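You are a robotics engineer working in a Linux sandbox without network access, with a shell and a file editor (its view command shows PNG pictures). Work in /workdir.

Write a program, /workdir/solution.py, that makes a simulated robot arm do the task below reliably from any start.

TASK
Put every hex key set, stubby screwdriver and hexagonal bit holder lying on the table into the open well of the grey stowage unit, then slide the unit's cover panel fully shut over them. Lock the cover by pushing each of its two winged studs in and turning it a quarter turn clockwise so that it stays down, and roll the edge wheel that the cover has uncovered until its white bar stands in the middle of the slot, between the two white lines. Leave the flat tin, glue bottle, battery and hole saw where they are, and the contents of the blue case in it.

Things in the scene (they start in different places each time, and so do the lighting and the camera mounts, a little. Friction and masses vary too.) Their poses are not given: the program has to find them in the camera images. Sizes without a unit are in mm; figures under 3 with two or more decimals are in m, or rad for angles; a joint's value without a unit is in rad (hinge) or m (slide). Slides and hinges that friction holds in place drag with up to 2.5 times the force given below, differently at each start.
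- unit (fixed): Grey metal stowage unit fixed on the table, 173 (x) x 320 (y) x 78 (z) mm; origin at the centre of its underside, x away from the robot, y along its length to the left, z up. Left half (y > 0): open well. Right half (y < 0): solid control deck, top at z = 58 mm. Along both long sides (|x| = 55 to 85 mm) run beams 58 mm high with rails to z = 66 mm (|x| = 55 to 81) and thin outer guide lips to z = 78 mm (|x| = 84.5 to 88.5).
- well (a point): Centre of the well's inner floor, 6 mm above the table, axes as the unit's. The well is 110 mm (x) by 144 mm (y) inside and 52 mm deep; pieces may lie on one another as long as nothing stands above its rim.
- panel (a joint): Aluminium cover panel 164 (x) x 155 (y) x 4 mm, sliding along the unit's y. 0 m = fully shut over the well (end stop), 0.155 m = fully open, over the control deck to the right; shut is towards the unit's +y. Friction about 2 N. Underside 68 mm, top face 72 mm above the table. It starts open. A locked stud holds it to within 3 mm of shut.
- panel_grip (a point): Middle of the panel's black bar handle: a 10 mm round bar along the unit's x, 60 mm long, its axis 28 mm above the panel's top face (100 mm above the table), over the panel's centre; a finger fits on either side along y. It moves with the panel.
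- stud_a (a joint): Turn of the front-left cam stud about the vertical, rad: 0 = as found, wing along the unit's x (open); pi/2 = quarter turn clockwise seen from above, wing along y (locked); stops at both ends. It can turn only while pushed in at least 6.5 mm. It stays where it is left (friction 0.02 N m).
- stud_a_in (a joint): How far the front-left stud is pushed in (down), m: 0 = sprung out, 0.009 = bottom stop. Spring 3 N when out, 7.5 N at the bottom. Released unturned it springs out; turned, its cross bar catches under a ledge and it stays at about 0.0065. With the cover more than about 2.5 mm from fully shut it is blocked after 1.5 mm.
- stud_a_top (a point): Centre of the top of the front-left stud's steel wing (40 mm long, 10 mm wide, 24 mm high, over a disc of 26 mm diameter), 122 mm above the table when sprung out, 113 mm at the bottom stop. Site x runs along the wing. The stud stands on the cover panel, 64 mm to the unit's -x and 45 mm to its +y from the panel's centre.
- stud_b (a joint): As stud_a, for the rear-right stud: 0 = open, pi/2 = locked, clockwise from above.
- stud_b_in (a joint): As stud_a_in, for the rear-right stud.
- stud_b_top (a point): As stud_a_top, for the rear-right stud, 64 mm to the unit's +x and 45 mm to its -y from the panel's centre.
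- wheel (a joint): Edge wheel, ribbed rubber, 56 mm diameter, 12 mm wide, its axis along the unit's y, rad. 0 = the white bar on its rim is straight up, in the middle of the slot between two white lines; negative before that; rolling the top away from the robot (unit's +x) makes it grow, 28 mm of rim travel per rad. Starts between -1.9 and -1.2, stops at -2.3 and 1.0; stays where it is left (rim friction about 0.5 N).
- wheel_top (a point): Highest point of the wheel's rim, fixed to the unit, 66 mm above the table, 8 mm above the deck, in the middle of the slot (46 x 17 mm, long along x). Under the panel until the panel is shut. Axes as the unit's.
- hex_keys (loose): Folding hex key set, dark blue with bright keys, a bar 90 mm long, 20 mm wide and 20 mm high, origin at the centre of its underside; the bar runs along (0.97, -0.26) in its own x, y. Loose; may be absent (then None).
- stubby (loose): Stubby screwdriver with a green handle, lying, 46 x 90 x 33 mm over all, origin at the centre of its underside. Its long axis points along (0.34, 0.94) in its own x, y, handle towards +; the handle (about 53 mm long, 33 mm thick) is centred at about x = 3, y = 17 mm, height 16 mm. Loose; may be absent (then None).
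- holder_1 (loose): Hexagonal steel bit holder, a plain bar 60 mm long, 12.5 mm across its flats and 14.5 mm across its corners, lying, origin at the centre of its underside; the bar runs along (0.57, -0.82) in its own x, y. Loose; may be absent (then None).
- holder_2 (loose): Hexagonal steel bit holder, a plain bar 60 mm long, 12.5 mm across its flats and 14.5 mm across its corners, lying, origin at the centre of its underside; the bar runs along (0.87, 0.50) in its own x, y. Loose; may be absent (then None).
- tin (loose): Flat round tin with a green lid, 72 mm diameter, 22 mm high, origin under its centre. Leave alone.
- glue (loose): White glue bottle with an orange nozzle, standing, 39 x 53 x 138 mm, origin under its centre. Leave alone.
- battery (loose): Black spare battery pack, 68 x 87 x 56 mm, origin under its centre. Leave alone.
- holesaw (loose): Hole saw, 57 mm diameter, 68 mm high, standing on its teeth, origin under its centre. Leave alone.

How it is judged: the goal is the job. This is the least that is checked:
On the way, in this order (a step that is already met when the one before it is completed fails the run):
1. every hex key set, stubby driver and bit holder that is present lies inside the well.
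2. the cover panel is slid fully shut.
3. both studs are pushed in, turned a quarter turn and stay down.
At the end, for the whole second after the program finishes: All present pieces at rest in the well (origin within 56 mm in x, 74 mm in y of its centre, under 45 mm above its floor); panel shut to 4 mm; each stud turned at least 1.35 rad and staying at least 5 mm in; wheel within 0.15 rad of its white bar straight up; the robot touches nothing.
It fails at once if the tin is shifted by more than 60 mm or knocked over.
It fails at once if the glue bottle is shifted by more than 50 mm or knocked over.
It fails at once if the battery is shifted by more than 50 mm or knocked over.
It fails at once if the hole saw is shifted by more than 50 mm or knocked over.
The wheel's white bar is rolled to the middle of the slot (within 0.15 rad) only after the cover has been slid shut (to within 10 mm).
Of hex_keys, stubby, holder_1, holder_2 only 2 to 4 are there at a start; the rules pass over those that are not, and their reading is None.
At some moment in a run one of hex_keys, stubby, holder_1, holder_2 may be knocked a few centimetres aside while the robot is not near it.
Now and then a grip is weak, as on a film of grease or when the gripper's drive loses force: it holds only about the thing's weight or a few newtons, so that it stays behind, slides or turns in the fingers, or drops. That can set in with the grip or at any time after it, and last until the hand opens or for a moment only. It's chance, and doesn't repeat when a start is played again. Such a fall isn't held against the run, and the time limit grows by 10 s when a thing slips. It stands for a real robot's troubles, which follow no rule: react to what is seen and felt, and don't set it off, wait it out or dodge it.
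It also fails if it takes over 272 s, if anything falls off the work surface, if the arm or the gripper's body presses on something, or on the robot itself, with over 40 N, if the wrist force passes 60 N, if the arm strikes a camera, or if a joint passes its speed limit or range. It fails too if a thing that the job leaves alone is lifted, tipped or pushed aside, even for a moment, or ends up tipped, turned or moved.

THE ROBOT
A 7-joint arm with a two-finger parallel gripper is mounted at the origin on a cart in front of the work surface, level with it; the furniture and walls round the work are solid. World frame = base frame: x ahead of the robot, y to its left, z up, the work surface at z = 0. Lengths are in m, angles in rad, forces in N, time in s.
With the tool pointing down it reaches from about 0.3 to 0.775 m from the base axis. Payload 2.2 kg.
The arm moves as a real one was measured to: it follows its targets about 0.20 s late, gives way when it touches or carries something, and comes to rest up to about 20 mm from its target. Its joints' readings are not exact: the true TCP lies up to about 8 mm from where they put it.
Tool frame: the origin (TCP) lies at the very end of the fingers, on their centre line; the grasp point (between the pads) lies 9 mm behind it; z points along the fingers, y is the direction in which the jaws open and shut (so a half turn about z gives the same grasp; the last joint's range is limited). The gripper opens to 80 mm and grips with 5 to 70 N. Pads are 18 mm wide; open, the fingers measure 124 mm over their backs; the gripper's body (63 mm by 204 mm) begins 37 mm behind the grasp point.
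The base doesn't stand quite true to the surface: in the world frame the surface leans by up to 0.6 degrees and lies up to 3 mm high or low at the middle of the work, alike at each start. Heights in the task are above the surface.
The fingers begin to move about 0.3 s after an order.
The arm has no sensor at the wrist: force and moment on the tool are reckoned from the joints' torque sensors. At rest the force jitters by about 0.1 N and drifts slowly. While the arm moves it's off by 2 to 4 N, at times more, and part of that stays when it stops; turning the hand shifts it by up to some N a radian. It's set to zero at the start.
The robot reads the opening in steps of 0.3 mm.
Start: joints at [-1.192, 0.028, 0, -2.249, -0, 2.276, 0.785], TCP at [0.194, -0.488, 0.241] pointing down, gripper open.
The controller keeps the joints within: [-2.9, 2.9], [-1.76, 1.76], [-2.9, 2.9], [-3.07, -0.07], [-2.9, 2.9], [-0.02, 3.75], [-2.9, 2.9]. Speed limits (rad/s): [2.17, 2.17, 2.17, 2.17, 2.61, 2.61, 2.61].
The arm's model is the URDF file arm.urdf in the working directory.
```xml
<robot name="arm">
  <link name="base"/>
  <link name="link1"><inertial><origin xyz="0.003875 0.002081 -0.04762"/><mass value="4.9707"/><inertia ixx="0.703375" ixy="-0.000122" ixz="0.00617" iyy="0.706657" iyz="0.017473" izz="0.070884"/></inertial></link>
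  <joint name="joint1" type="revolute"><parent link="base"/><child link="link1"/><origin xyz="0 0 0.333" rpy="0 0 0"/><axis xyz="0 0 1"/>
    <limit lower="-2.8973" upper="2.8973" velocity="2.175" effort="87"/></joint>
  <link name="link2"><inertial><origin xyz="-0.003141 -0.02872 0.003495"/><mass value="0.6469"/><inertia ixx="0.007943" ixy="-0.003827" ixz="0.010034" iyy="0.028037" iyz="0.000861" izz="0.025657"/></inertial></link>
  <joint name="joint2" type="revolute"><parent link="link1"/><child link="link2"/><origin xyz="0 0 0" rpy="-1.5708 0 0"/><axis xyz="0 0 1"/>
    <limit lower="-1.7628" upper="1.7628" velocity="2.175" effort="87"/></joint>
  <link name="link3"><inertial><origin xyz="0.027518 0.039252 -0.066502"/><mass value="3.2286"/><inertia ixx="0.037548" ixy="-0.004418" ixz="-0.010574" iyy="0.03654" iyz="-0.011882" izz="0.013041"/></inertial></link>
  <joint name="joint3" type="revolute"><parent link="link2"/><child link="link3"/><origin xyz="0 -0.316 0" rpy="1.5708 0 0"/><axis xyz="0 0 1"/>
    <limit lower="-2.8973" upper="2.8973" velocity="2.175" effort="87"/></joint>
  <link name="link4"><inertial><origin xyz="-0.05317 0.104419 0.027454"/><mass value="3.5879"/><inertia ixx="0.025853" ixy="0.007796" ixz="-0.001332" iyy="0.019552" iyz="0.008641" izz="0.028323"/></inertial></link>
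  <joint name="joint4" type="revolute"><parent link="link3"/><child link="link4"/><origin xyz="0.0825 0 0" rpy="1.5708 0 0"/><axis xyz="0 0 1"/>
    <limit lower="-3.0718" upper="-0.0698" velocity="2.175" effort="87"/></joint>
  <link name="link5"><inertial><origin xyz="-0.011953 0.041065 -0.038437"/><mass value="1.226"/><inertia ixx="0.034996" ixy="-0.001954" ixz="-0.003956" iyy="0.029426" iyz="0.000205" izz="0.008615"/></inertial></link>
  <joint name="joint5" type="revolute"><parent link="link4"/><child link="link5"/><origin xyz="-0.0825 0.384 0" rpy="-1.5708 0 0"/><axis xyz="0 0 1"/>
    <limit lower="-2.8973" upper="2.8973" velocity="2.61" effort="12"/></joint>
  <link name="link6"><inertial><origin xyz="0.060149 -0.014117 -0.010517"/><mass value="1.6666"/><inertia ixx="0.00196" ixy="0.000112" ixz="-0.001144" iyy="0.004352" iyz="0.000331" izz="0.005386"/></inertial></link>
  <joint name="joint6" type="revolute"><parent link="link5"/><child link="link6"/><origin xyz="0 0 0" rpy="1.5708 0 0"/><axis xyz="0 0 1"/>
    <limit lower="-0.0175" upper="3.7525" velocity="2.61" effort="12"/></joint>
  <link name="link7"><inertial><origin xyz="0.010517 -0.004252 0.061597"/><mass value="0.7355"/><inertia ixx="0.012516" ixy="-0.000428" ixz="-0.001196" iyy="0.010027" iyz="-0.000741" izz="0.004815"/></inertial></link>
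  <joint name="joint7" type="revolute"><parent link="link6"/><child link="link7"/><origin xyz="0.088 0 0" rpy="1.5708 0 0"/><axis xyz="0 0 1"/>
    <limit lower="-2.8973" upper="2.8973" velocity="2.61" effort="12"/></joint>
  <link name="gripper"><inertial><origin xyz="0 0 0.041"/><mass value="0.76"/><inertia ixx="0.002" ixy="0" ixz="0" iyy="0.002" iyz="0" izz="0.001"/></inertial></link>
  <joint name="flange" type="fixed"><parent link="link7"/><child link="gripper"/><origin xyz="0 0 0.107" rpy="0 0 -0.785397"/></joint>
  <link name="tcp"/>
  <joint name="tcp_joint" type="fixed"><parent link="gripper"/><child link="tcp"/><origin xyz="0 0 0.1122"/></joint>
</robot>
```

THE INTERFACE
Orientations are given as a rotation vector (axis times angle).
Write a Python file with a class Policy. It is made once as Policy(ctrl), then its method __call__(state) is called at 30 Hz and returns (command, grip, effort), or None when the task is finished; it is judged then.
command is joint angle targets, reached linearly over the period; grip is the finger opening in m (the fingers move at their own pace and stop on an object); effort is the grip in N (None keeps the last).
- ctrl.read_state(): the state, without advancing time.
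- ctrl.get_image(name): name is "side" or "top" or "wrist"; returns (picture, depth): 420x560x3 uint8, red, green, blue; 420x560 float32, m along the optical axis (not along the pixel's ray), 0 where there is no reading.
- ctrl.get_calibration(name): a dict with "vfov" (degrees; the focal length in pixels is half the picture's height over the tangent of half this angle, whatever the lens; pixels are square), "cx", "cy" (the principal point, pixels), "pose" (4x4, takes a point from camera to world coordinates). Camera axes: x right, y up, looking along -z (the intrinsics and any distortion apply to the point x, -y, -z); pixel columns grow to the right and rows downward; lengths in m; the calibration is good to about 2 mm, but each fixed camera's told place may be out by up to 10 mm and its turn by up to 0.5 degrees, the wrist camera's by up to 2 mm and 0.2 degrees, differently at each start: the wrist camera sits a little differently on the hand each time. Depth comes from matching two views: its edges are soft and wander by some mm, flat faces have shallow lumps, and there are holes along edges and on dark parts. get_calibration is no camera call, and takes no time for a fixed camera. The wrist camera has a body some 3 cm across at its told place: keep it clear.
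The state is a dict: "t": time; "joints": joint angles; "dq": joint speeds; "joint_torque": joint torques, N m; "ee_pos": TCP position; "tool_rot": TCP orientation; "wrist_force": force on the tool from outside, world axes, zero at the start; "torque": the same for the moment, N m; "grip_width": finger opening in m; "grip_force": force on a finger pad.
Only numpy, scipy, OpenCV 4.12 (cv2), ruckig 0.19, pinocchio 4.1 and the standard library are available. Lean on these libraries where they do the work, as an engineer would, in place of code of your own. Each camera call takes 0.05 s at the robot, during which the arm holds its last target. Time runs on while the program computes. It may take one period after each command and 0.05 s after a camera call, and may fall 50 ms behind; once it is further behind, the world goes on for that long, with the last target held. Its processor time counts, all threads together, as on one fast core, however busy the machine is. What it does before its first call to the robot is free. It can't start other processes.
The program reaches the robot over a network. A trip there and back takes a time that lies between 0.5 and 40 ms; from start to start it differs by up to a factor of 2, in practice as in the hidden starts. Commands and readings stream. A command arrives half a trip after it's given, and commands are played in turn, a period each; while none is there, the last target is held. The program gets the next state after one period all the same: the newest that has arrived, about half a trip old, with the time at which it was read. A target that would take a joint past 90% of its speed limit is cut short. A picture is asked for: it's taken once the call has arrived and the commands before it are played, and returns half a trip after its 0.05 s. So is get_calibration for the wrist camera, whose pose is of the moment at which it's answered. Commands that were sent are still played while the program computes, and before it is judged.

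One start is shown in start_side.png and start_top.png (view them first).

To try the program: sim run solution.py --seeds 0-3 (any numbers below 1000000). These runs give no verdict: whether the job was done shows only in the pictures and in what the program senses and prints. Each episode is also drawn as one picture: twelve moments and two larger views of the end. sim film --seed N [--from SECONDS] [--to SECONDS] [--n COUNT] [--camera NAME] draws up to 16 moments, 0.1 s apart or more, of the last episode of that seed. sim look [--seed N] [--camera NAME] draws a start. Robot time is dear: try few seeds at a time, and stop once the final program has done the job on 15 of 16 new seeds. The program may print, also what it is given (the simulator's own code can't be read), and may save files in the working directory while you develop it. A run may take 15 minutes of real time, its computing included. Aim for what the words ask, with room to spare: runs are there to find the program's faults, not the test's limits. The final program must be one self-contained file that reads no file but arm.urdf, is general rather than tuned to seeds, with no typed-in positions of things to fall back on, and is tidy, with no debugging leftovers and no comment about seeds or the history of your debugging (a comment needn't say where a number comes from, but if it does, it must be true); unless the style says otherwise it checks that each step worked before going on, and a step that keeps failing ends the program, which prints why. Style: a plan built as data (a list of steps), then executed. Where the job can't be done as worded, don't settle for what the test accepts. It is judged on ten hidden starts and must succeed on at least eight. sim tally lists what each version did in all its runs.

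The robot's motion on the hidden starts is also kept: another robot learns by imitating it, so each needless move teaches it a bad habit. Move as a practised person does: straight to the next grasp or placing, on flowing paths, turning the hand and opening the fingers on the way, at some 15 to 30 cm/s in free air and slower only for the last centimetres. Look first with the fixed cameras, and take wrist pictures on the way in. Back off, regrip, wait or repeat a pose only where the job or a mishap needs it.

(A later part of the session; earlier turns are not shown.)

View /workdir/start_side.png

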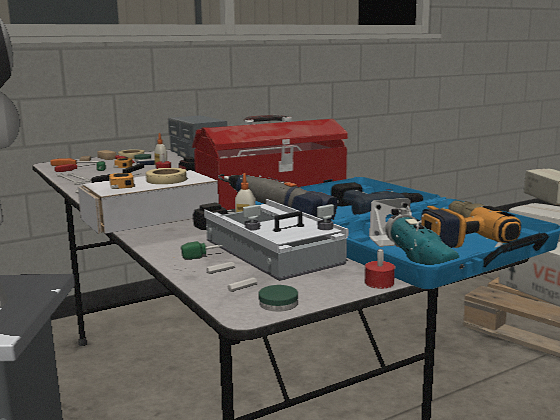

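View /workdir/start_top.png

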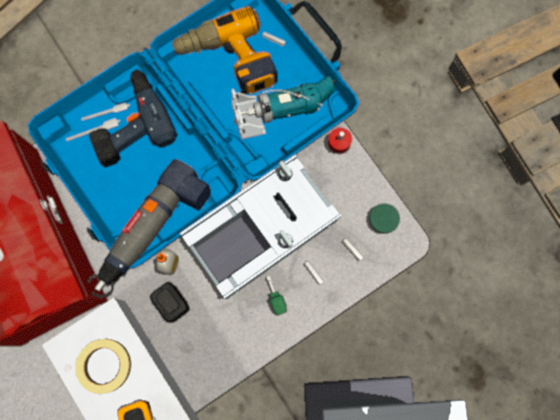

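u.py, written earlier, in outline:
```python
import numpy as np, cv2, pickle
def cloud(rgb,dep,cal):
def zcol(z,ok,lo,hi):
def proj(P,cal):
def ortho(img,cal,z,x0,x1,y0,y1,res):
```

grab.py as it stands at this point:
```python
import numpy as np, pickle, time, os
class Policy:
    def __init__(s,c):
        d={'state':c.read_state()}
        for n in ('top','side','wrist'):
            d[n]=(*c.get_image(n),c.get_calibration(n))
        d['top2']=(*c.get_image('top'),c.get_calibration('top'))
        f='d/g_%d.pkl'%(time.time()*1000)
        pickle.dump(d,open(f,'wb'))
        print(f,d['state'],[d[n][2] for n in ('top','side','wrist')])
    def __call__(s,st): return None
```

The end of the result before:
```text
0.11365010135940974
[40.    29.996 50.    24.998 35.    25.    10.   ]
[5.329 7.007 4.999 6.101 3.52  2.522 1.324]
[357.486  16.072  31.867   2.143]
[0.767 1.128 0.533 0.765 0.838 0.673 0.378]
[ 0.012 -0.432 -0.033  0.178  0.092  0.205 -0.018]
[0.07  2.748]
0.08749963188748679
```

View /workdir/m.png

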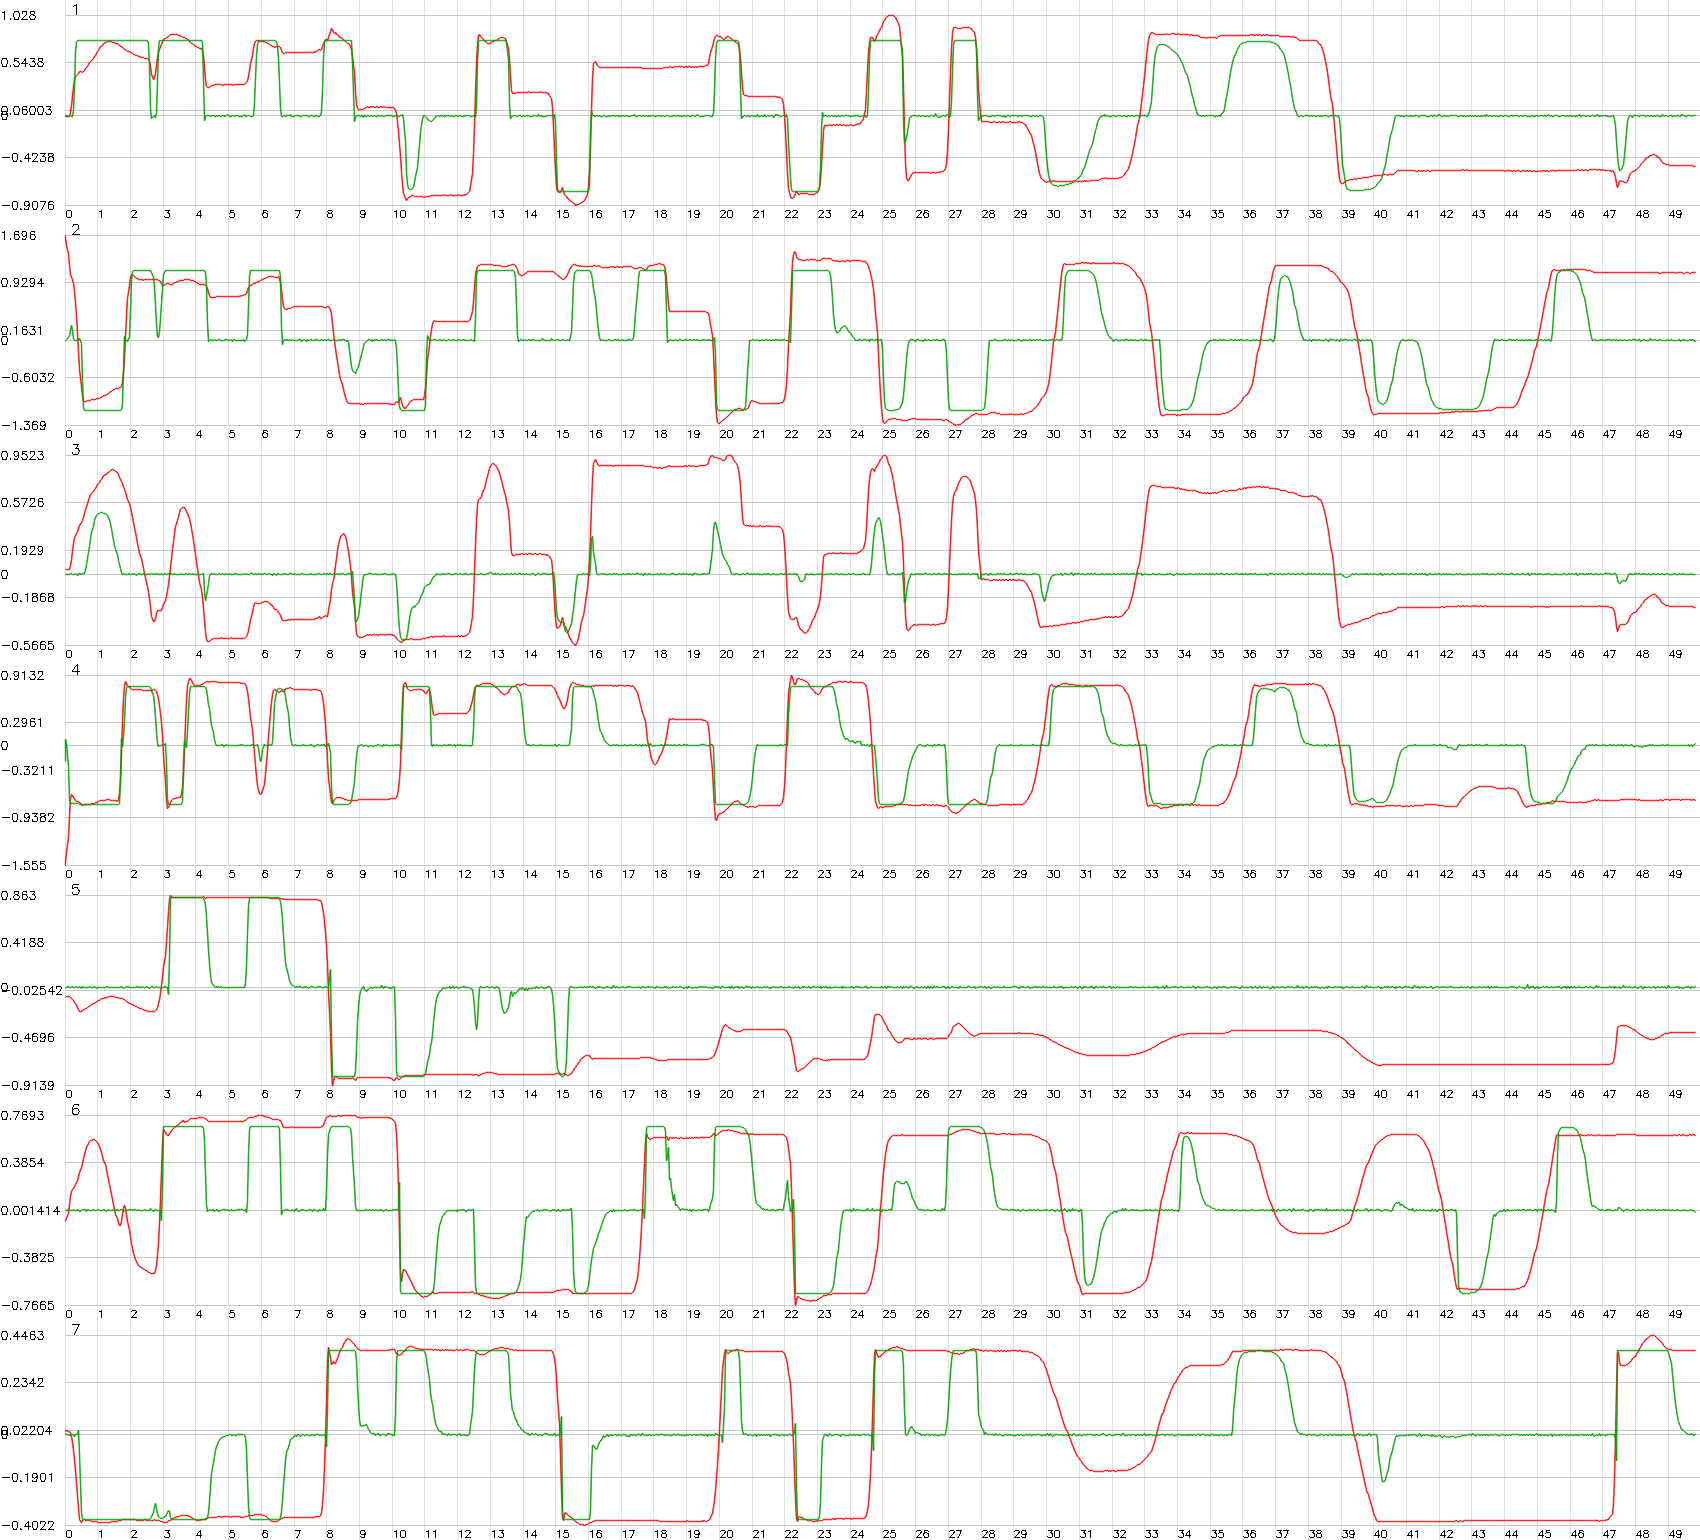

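```bash
cd /workdir; cat > geo.py <<'E'
from u import *
from scipy.spatial.transform import Rotation as Rot
from scipy.optimize import least_squares
np.set_printoptions(precision=4,suppress=True,linewidth=150)
log,pics=pickle.load(open('d/survey.pkl','rb'))
def box(x0,x1,y0,y1,z0,z1): return [(x0+x1)/2,(y0+y1)/2,(z0+z1)/2,abs(x1-x0)/2,abs(y1-y0)/2,abs(z1-z0)/2]
B=[box(-400,400,-400,400,-50,0),box(-85,85,-160,160,-10,6),box(-85,85,-160,0,-10,58),box(-85,85,152,160,-10,58),box(-82,82,-155,0,58,72),box(-30,30,-82.5,-72.5,95,105)]
for s in(1,-1):
    B+=[box(55*s,85*s,-160,160,-10,58),box(55*s,81*s,-160,160,50,66),box(84.5*s,88.5*s,-160,160,58,78),box(44*s,84*s,-77.5-45*s-5,-77.5-45*s+5,90,122)]
B=np.array(B)/1e3
def sdf(P):
    d=np.abs(P[:,None]-B[:,:3])-B[:,3:]
    return (np.linalg.norm(np.maximum(d,0),axis=2)+np.minimum(d.max(2),0)).min(1)
ims=[]
for k in (0,3,4,5,7,8):
    r,dep,cal,st=pics[k];P=cloud(r,dep,cal);ok=dep>.118
    x=np.r_[.625,.225,0,0,0,.5]
    tr=lambda x,P:(P-x[:3])@Rot.from_euler('xyz',x[3:]).as_matrix()
    Q=P[ok][::23];L=tr(x,Q);Q=Q[(L[:,0]<.085)&(L[:,0]>-.22)&(abs(L[:,1])<.19)]
    for sc in(.01,.003,.001): x=least_squares(lambda x:sdf(tr(x,Q)),x,loss='cauchy',f_scale=sc).x
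    print(k,x)
    L=tr(x,P[ok])*1e3
    H=np.full((540,760),-99.);i=((110-L[:,0])*2).astype(int);j=((190-L[:,1])*2).astype(int);m=(i>=0)&(i<540)&(j>=0)&(j<760)
    np.maximum.at(H,(i[m],j[m]),L[m,2]);H=np.where(H>-99,H,cv2.dilate(H,np.ones((3,3))))
    im=zcol(H,H>-99,-10,130)
    for b in B[1:]*1e3: cv2.rectangle(im,(int((190-b[1]-b[4])*2),int((110-b[0]-b[3])*2)),(int((190-b[1]+b[4])*2),int((110-b[0]+b[3])*2)),(255,255,255))
    ims.append(im)
    for nm,(a,b,c,d) in dict(table=(-130,-100,-150,150),floor=(-30,30,40,130),rail=(-78,-58,20,100),panel=(-30,30,-50,-10),wing=(-78,-50,-35,-30)).items():
        m=(L[:,0]>a)&(L[:,0]<b)&(L[:,1]>c)&(L[:,1]<d)
        if m.sum()>20:print('  ',nm,np.median(L[m,2]).round(1),end='')
    print()
cv2.imwrite('m.png',np.vstack([np.hstack(ims[i:i+2]) for i in(0,2,4)]))
ims=[]
for k in (0,10,11):
    r,dep,cal,st=pics[k];P=cloud(r,dep,cal);ok=(dep>0)&(dep<.125)
    L=(P[ok]-st['ee_pos'])@Rot.from_rotvec(st['tool_rot']).as_matrix()*1e3
    H=np.full((300,900),-99.);i=((L[:,2]+40)*6).astype(int);j=((75+L[:,1])*6).astype(int);m=(i>=0)&(i<300)&(j>=0)&(j<900)
    np.maximum.at(H,(i[m],j[m]),L[m,0]);H=cv2.dilate(H,np.ones((2,2)));im=zcol(H,H>-99,-5,15)
    for a in range(30,900,60):cv2.line(im,(a,0),(a,300),(90,90,90))
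    for a in range(0,300,60):cv2.line(im,(0,a),(900,a),(90,90,90))
    ims.append(im)
cv2.imwrite('m2.png',np.vstack(ims))
E
python3 geo.py
```

View /workdir/m.png

View /workdir/m2.png

```text
0 [ 0.605   0.2252 -0.0008 -0.0175 -0.0049  0.4941]
   table -0.0   floor 5.9   rail 66.1   panel 72.1   wing 121.8
3 [ 0.6043  0.2236  0.0005 -0.0262 -0.007   0.4986]
   table 0.0   floor 5.9   rail 66.1   panel 72.1   wing 122.0
4 [ 0.6026  0.2245  0.002  -0.0286 -0.0102  0.4976]
   table 49.5   floor 5.9   rail 66.1   panel 72.2
5 [ 0.6052  0.2238 -0.001  -0.0327 -0.0054  0.4997]
   table 49.0   floor 6.0   rail 66.1   panel 72.1   wing 121.7
7 [ 0.6066  0.2195  0.0002 -0.0306 -0.006   0.4976]
   table 47.4   floor 6.0   rail 66.1   panel 72.0   wing 87.5
8 [ 0.6072  0.2273 -0.0017 -0.0352 -0.0029  0.5009]
   floor 6.0   rail 20.5   panel 72.0
```

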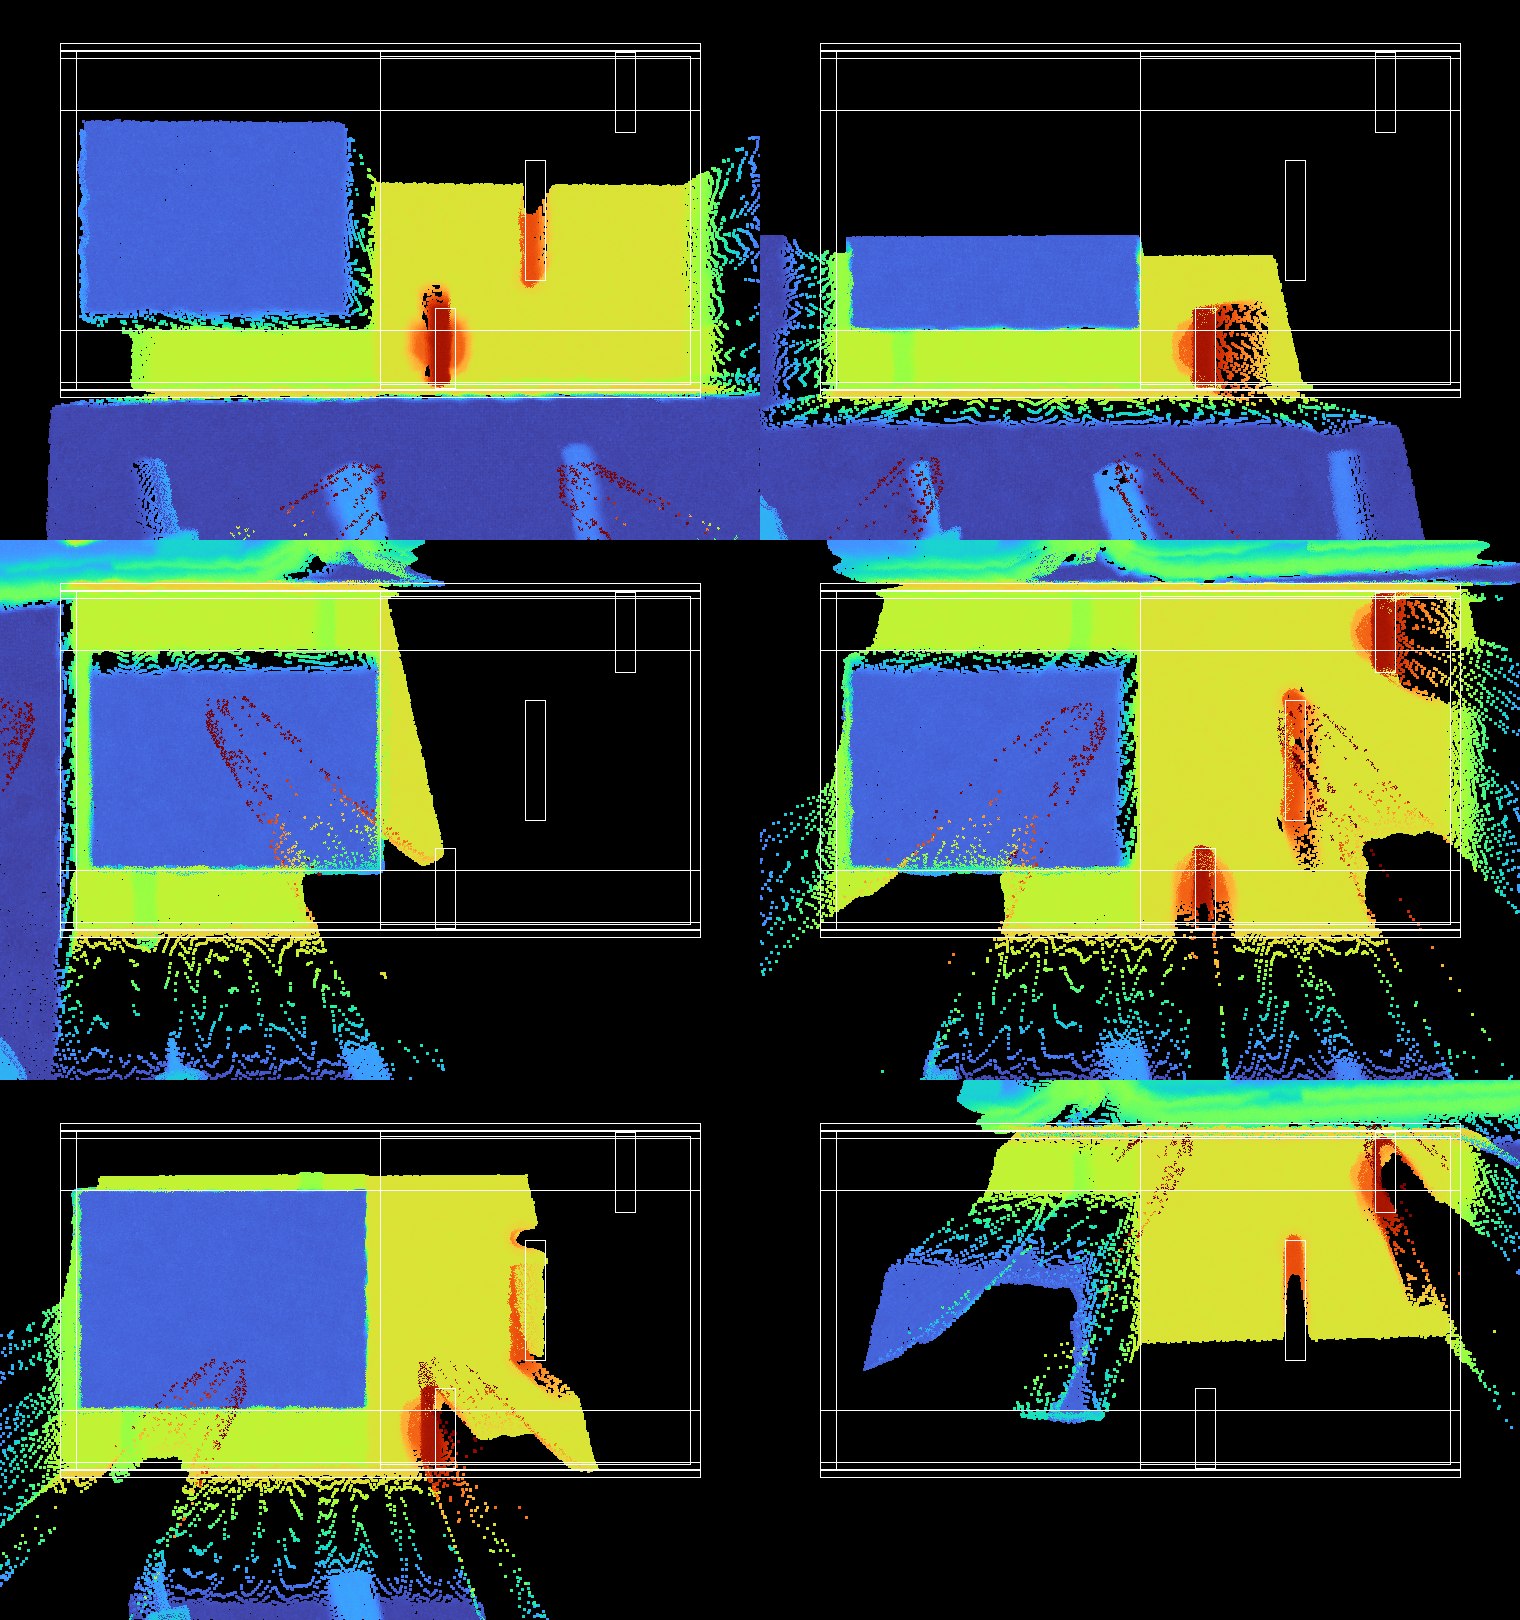

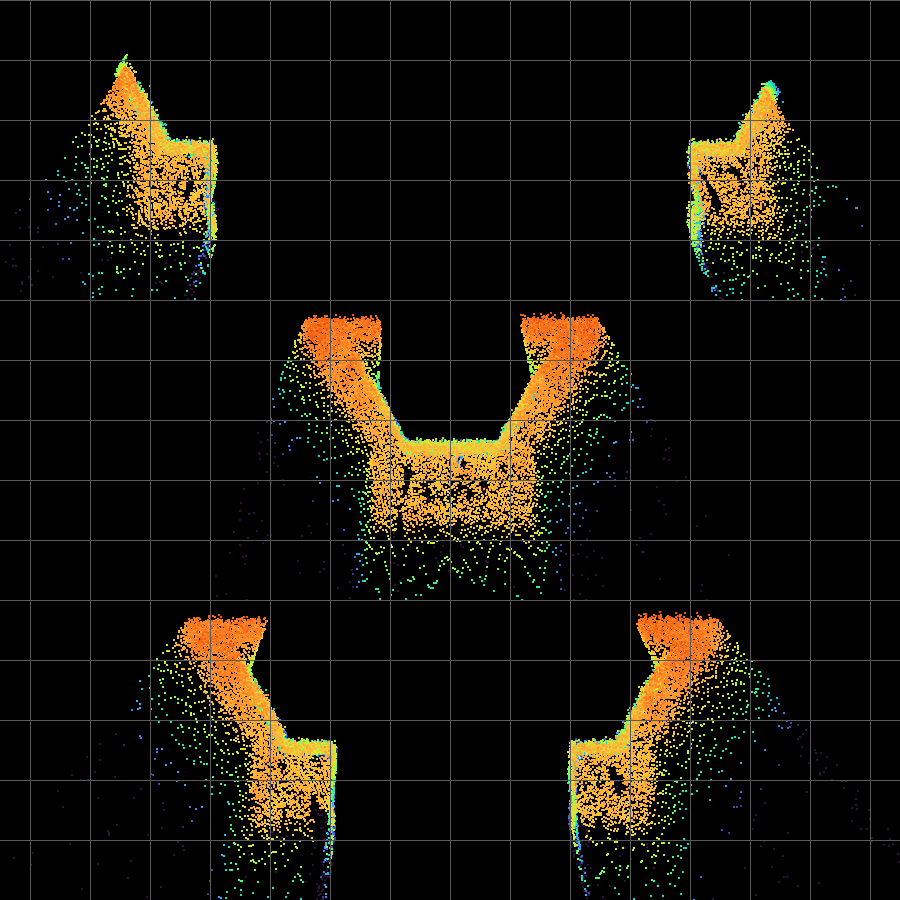

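```bash
cd /workdir; cat > geo2.py <<'E'
from u import *
from scipy.spatial.transform import Rotation as Rot
from scipy.optimize import least_squares
np.set_printoptions(precision=4,suppress=True,linewidth=150)
log,pics=pickle.load(open('d/survey.pkl','rb'))
def box(x0,x1,y0,y1,z0,z1): return [(x0+x1)/2,(y0+y1)/2,(z0+z1)/2,abs(x1-x0)/2,abs(y1-y0)/2,abs(z1-z0)/2]
def model(g):
    w0,w1,pc,e0,e1=g*1e3
    B=[box(-400,400,-400,400,-50,0),box(-85,85,-150,150,-10,6),box(-85,85,e0,w0,-10,58),box(-85,85,w1,e1,-10,58),box(-82,82,pc-77.5,pc+77.5,68,72),box(-30,30,pc-5,pc+5,95,105)]
    for s in(1,-1):
        B+=[box(55*s,85*s,e0,e1,-10,58),box(55*s,81*s,e0,e1,50,66),box(84.5*s,88.5*s,e0,e1,58,78),box(44*s,84*s,pc-45*s-5,pc-45*s+5,90,122)]
    return np.array(B)/1e3
def sdf(P,B):
    d=np.abs(P[:,None]-B[:,:3])-B[:,3:]
    return (np.linalg.norm(np.maximum(d,0),axis=2)+np.minimum(d.max(2),0)).min(1)
tr=lambda x,P:(P-x[:3])@Rot.from_euler('xyz',x[3:]).as_matrix()
ks=(0,2,3,4,5,7,8,10);Qs=[];Ps=[]
x0=np.r_[.608,.218,0,-.026,-.006,.498]
for k in ks:
    r,dep,cal,st=pics[k];P=cloud(r,dep,cal);d=cv2.medianBlur(dep,3)
    ok=(dep>.118)&(cv2.morphologyEx(d,cv2.MORPH_GRADIENT,np.ones((3,3)))<.02*dep)
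    Q=P[ok][::17];L=tr(x0,Q);Qs.append(Q[(L[:,0]<.085)&(L[:,0]>-.11)&(abs(L[:,1])<.19)]);Ps.append(P[ok])
x=np.r_[.008,.152,-.070,np.tile(x0,len(ks))]
def res(x):
    B=model(np.r_[x[:3],-.16,.16]);return np.concatenate([sdf(tr(x[3+6*i:9+6*i],Q),B) for i,Q in enumerate(Qs)])
for sc in(.003,.001): x=least_squares(res,x,loss='cauchy',f_scale=sc,max_nfev=12).x
print(x[:3],x[3:].reshape(-1,6),sep='\n');B=model(np.r_[x[:3],-.16,.16]);ims=[]
for i,P in enumerate(Ps[:6]):
    L=tr(x[3+6*i:9+6*i],P)*1e3
    H=np.full((440,760),-99.);i=((110-L[:,0])*2).astype(int);j=((190-L[:,1])*2).astype(int);m=(i>=0)&(i<440)&(j>=0)&(j<760)
    np.maximum.at(H,(i[m],j[m]),L[m,2]);H=np.where(H>-99,H,cv2.dilate(H,np.ones((3,3))))
    im=zcol(H,H>-99,-10,130)
    for b in B[1:]*1e3: cv2.rectangle(im,(int((190-b[1]-b[4])*2),int((110-b[0]-b[3])*2)),(int((190-b[1]+b[4])*2),int((110-b[0]+b[3])*2)),(255,255,255))
    ims.append(im)
cv2.imwrite('m.png',np.vstack([np.hstack(ims[i:i+2]) for i in(0,2,4)]))
E
python3 geo2.py
sed -i "s/print(f,d.*/print(f)/" grab.py; sim run grab.py --seeds 7-20 | grep -E "^seed.*ran|d/g_" | paste - - | awk '{gsub(":","",$2); system("mv "$NF" d/g"$2".pkl")}'; ls d
python3 -c "
from u import *
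o=[]
for s in range(6,21):
    d=pickle.load(open(f'd/g{s}.pkl','rb'))
    o.append(cv2.resize(d['top'][0][110:370,130:450,::-1],None,fx=1.7,fy=1.7))
cv2.imwrite('m2.png',np.vstack([np.hstack(o[i:i+3]) for i in range(0,15,3)]))"
```

View /workdir/m.png

View /workdir/m2.png

```text
[ 0.0065  0.1514 -0.0709]
[[ 0.6058  0.2218 -0.0008 -0.0177 -0.0043  0.5032]
 [ 0.6059  0.2257  0.0004 -0.0109 -0.0075  0.5035]
 [ 0.6076  0.2182  0.0007 -0.0266 -0.0062  0.4988]
 [ 0.6054  0.2188  0.0022 -0.0292 -0.0105  0.4962]
 [ 0.6072  0.2189 -0.0008 -0.0324 -0.0054  0.494 ]
 [ 0.6068  0.2196  0.0002 -0.0301 -0.0062  0.5005]
 [ 0.6068  0.2206 -0.0016 -0.0352 -0.0048  0.4965]
 [ 0.605   0.22    0.0023 -0.0292 -0.0106  0.4996]]
g1.pkl
g10.pkl
g11.pkl
g12.pkl
g13.pkl
g14.pkl
g15.pkl
g16.pkl
g17.pkl
g18.pkl
g19.pkl
g2.pkl
g20.pkl
g3.pkl
g4.pkl
g5.pkl
g6.pkl
g7.pkl
g8.pkl
g9.pkl
survey.pkl
```

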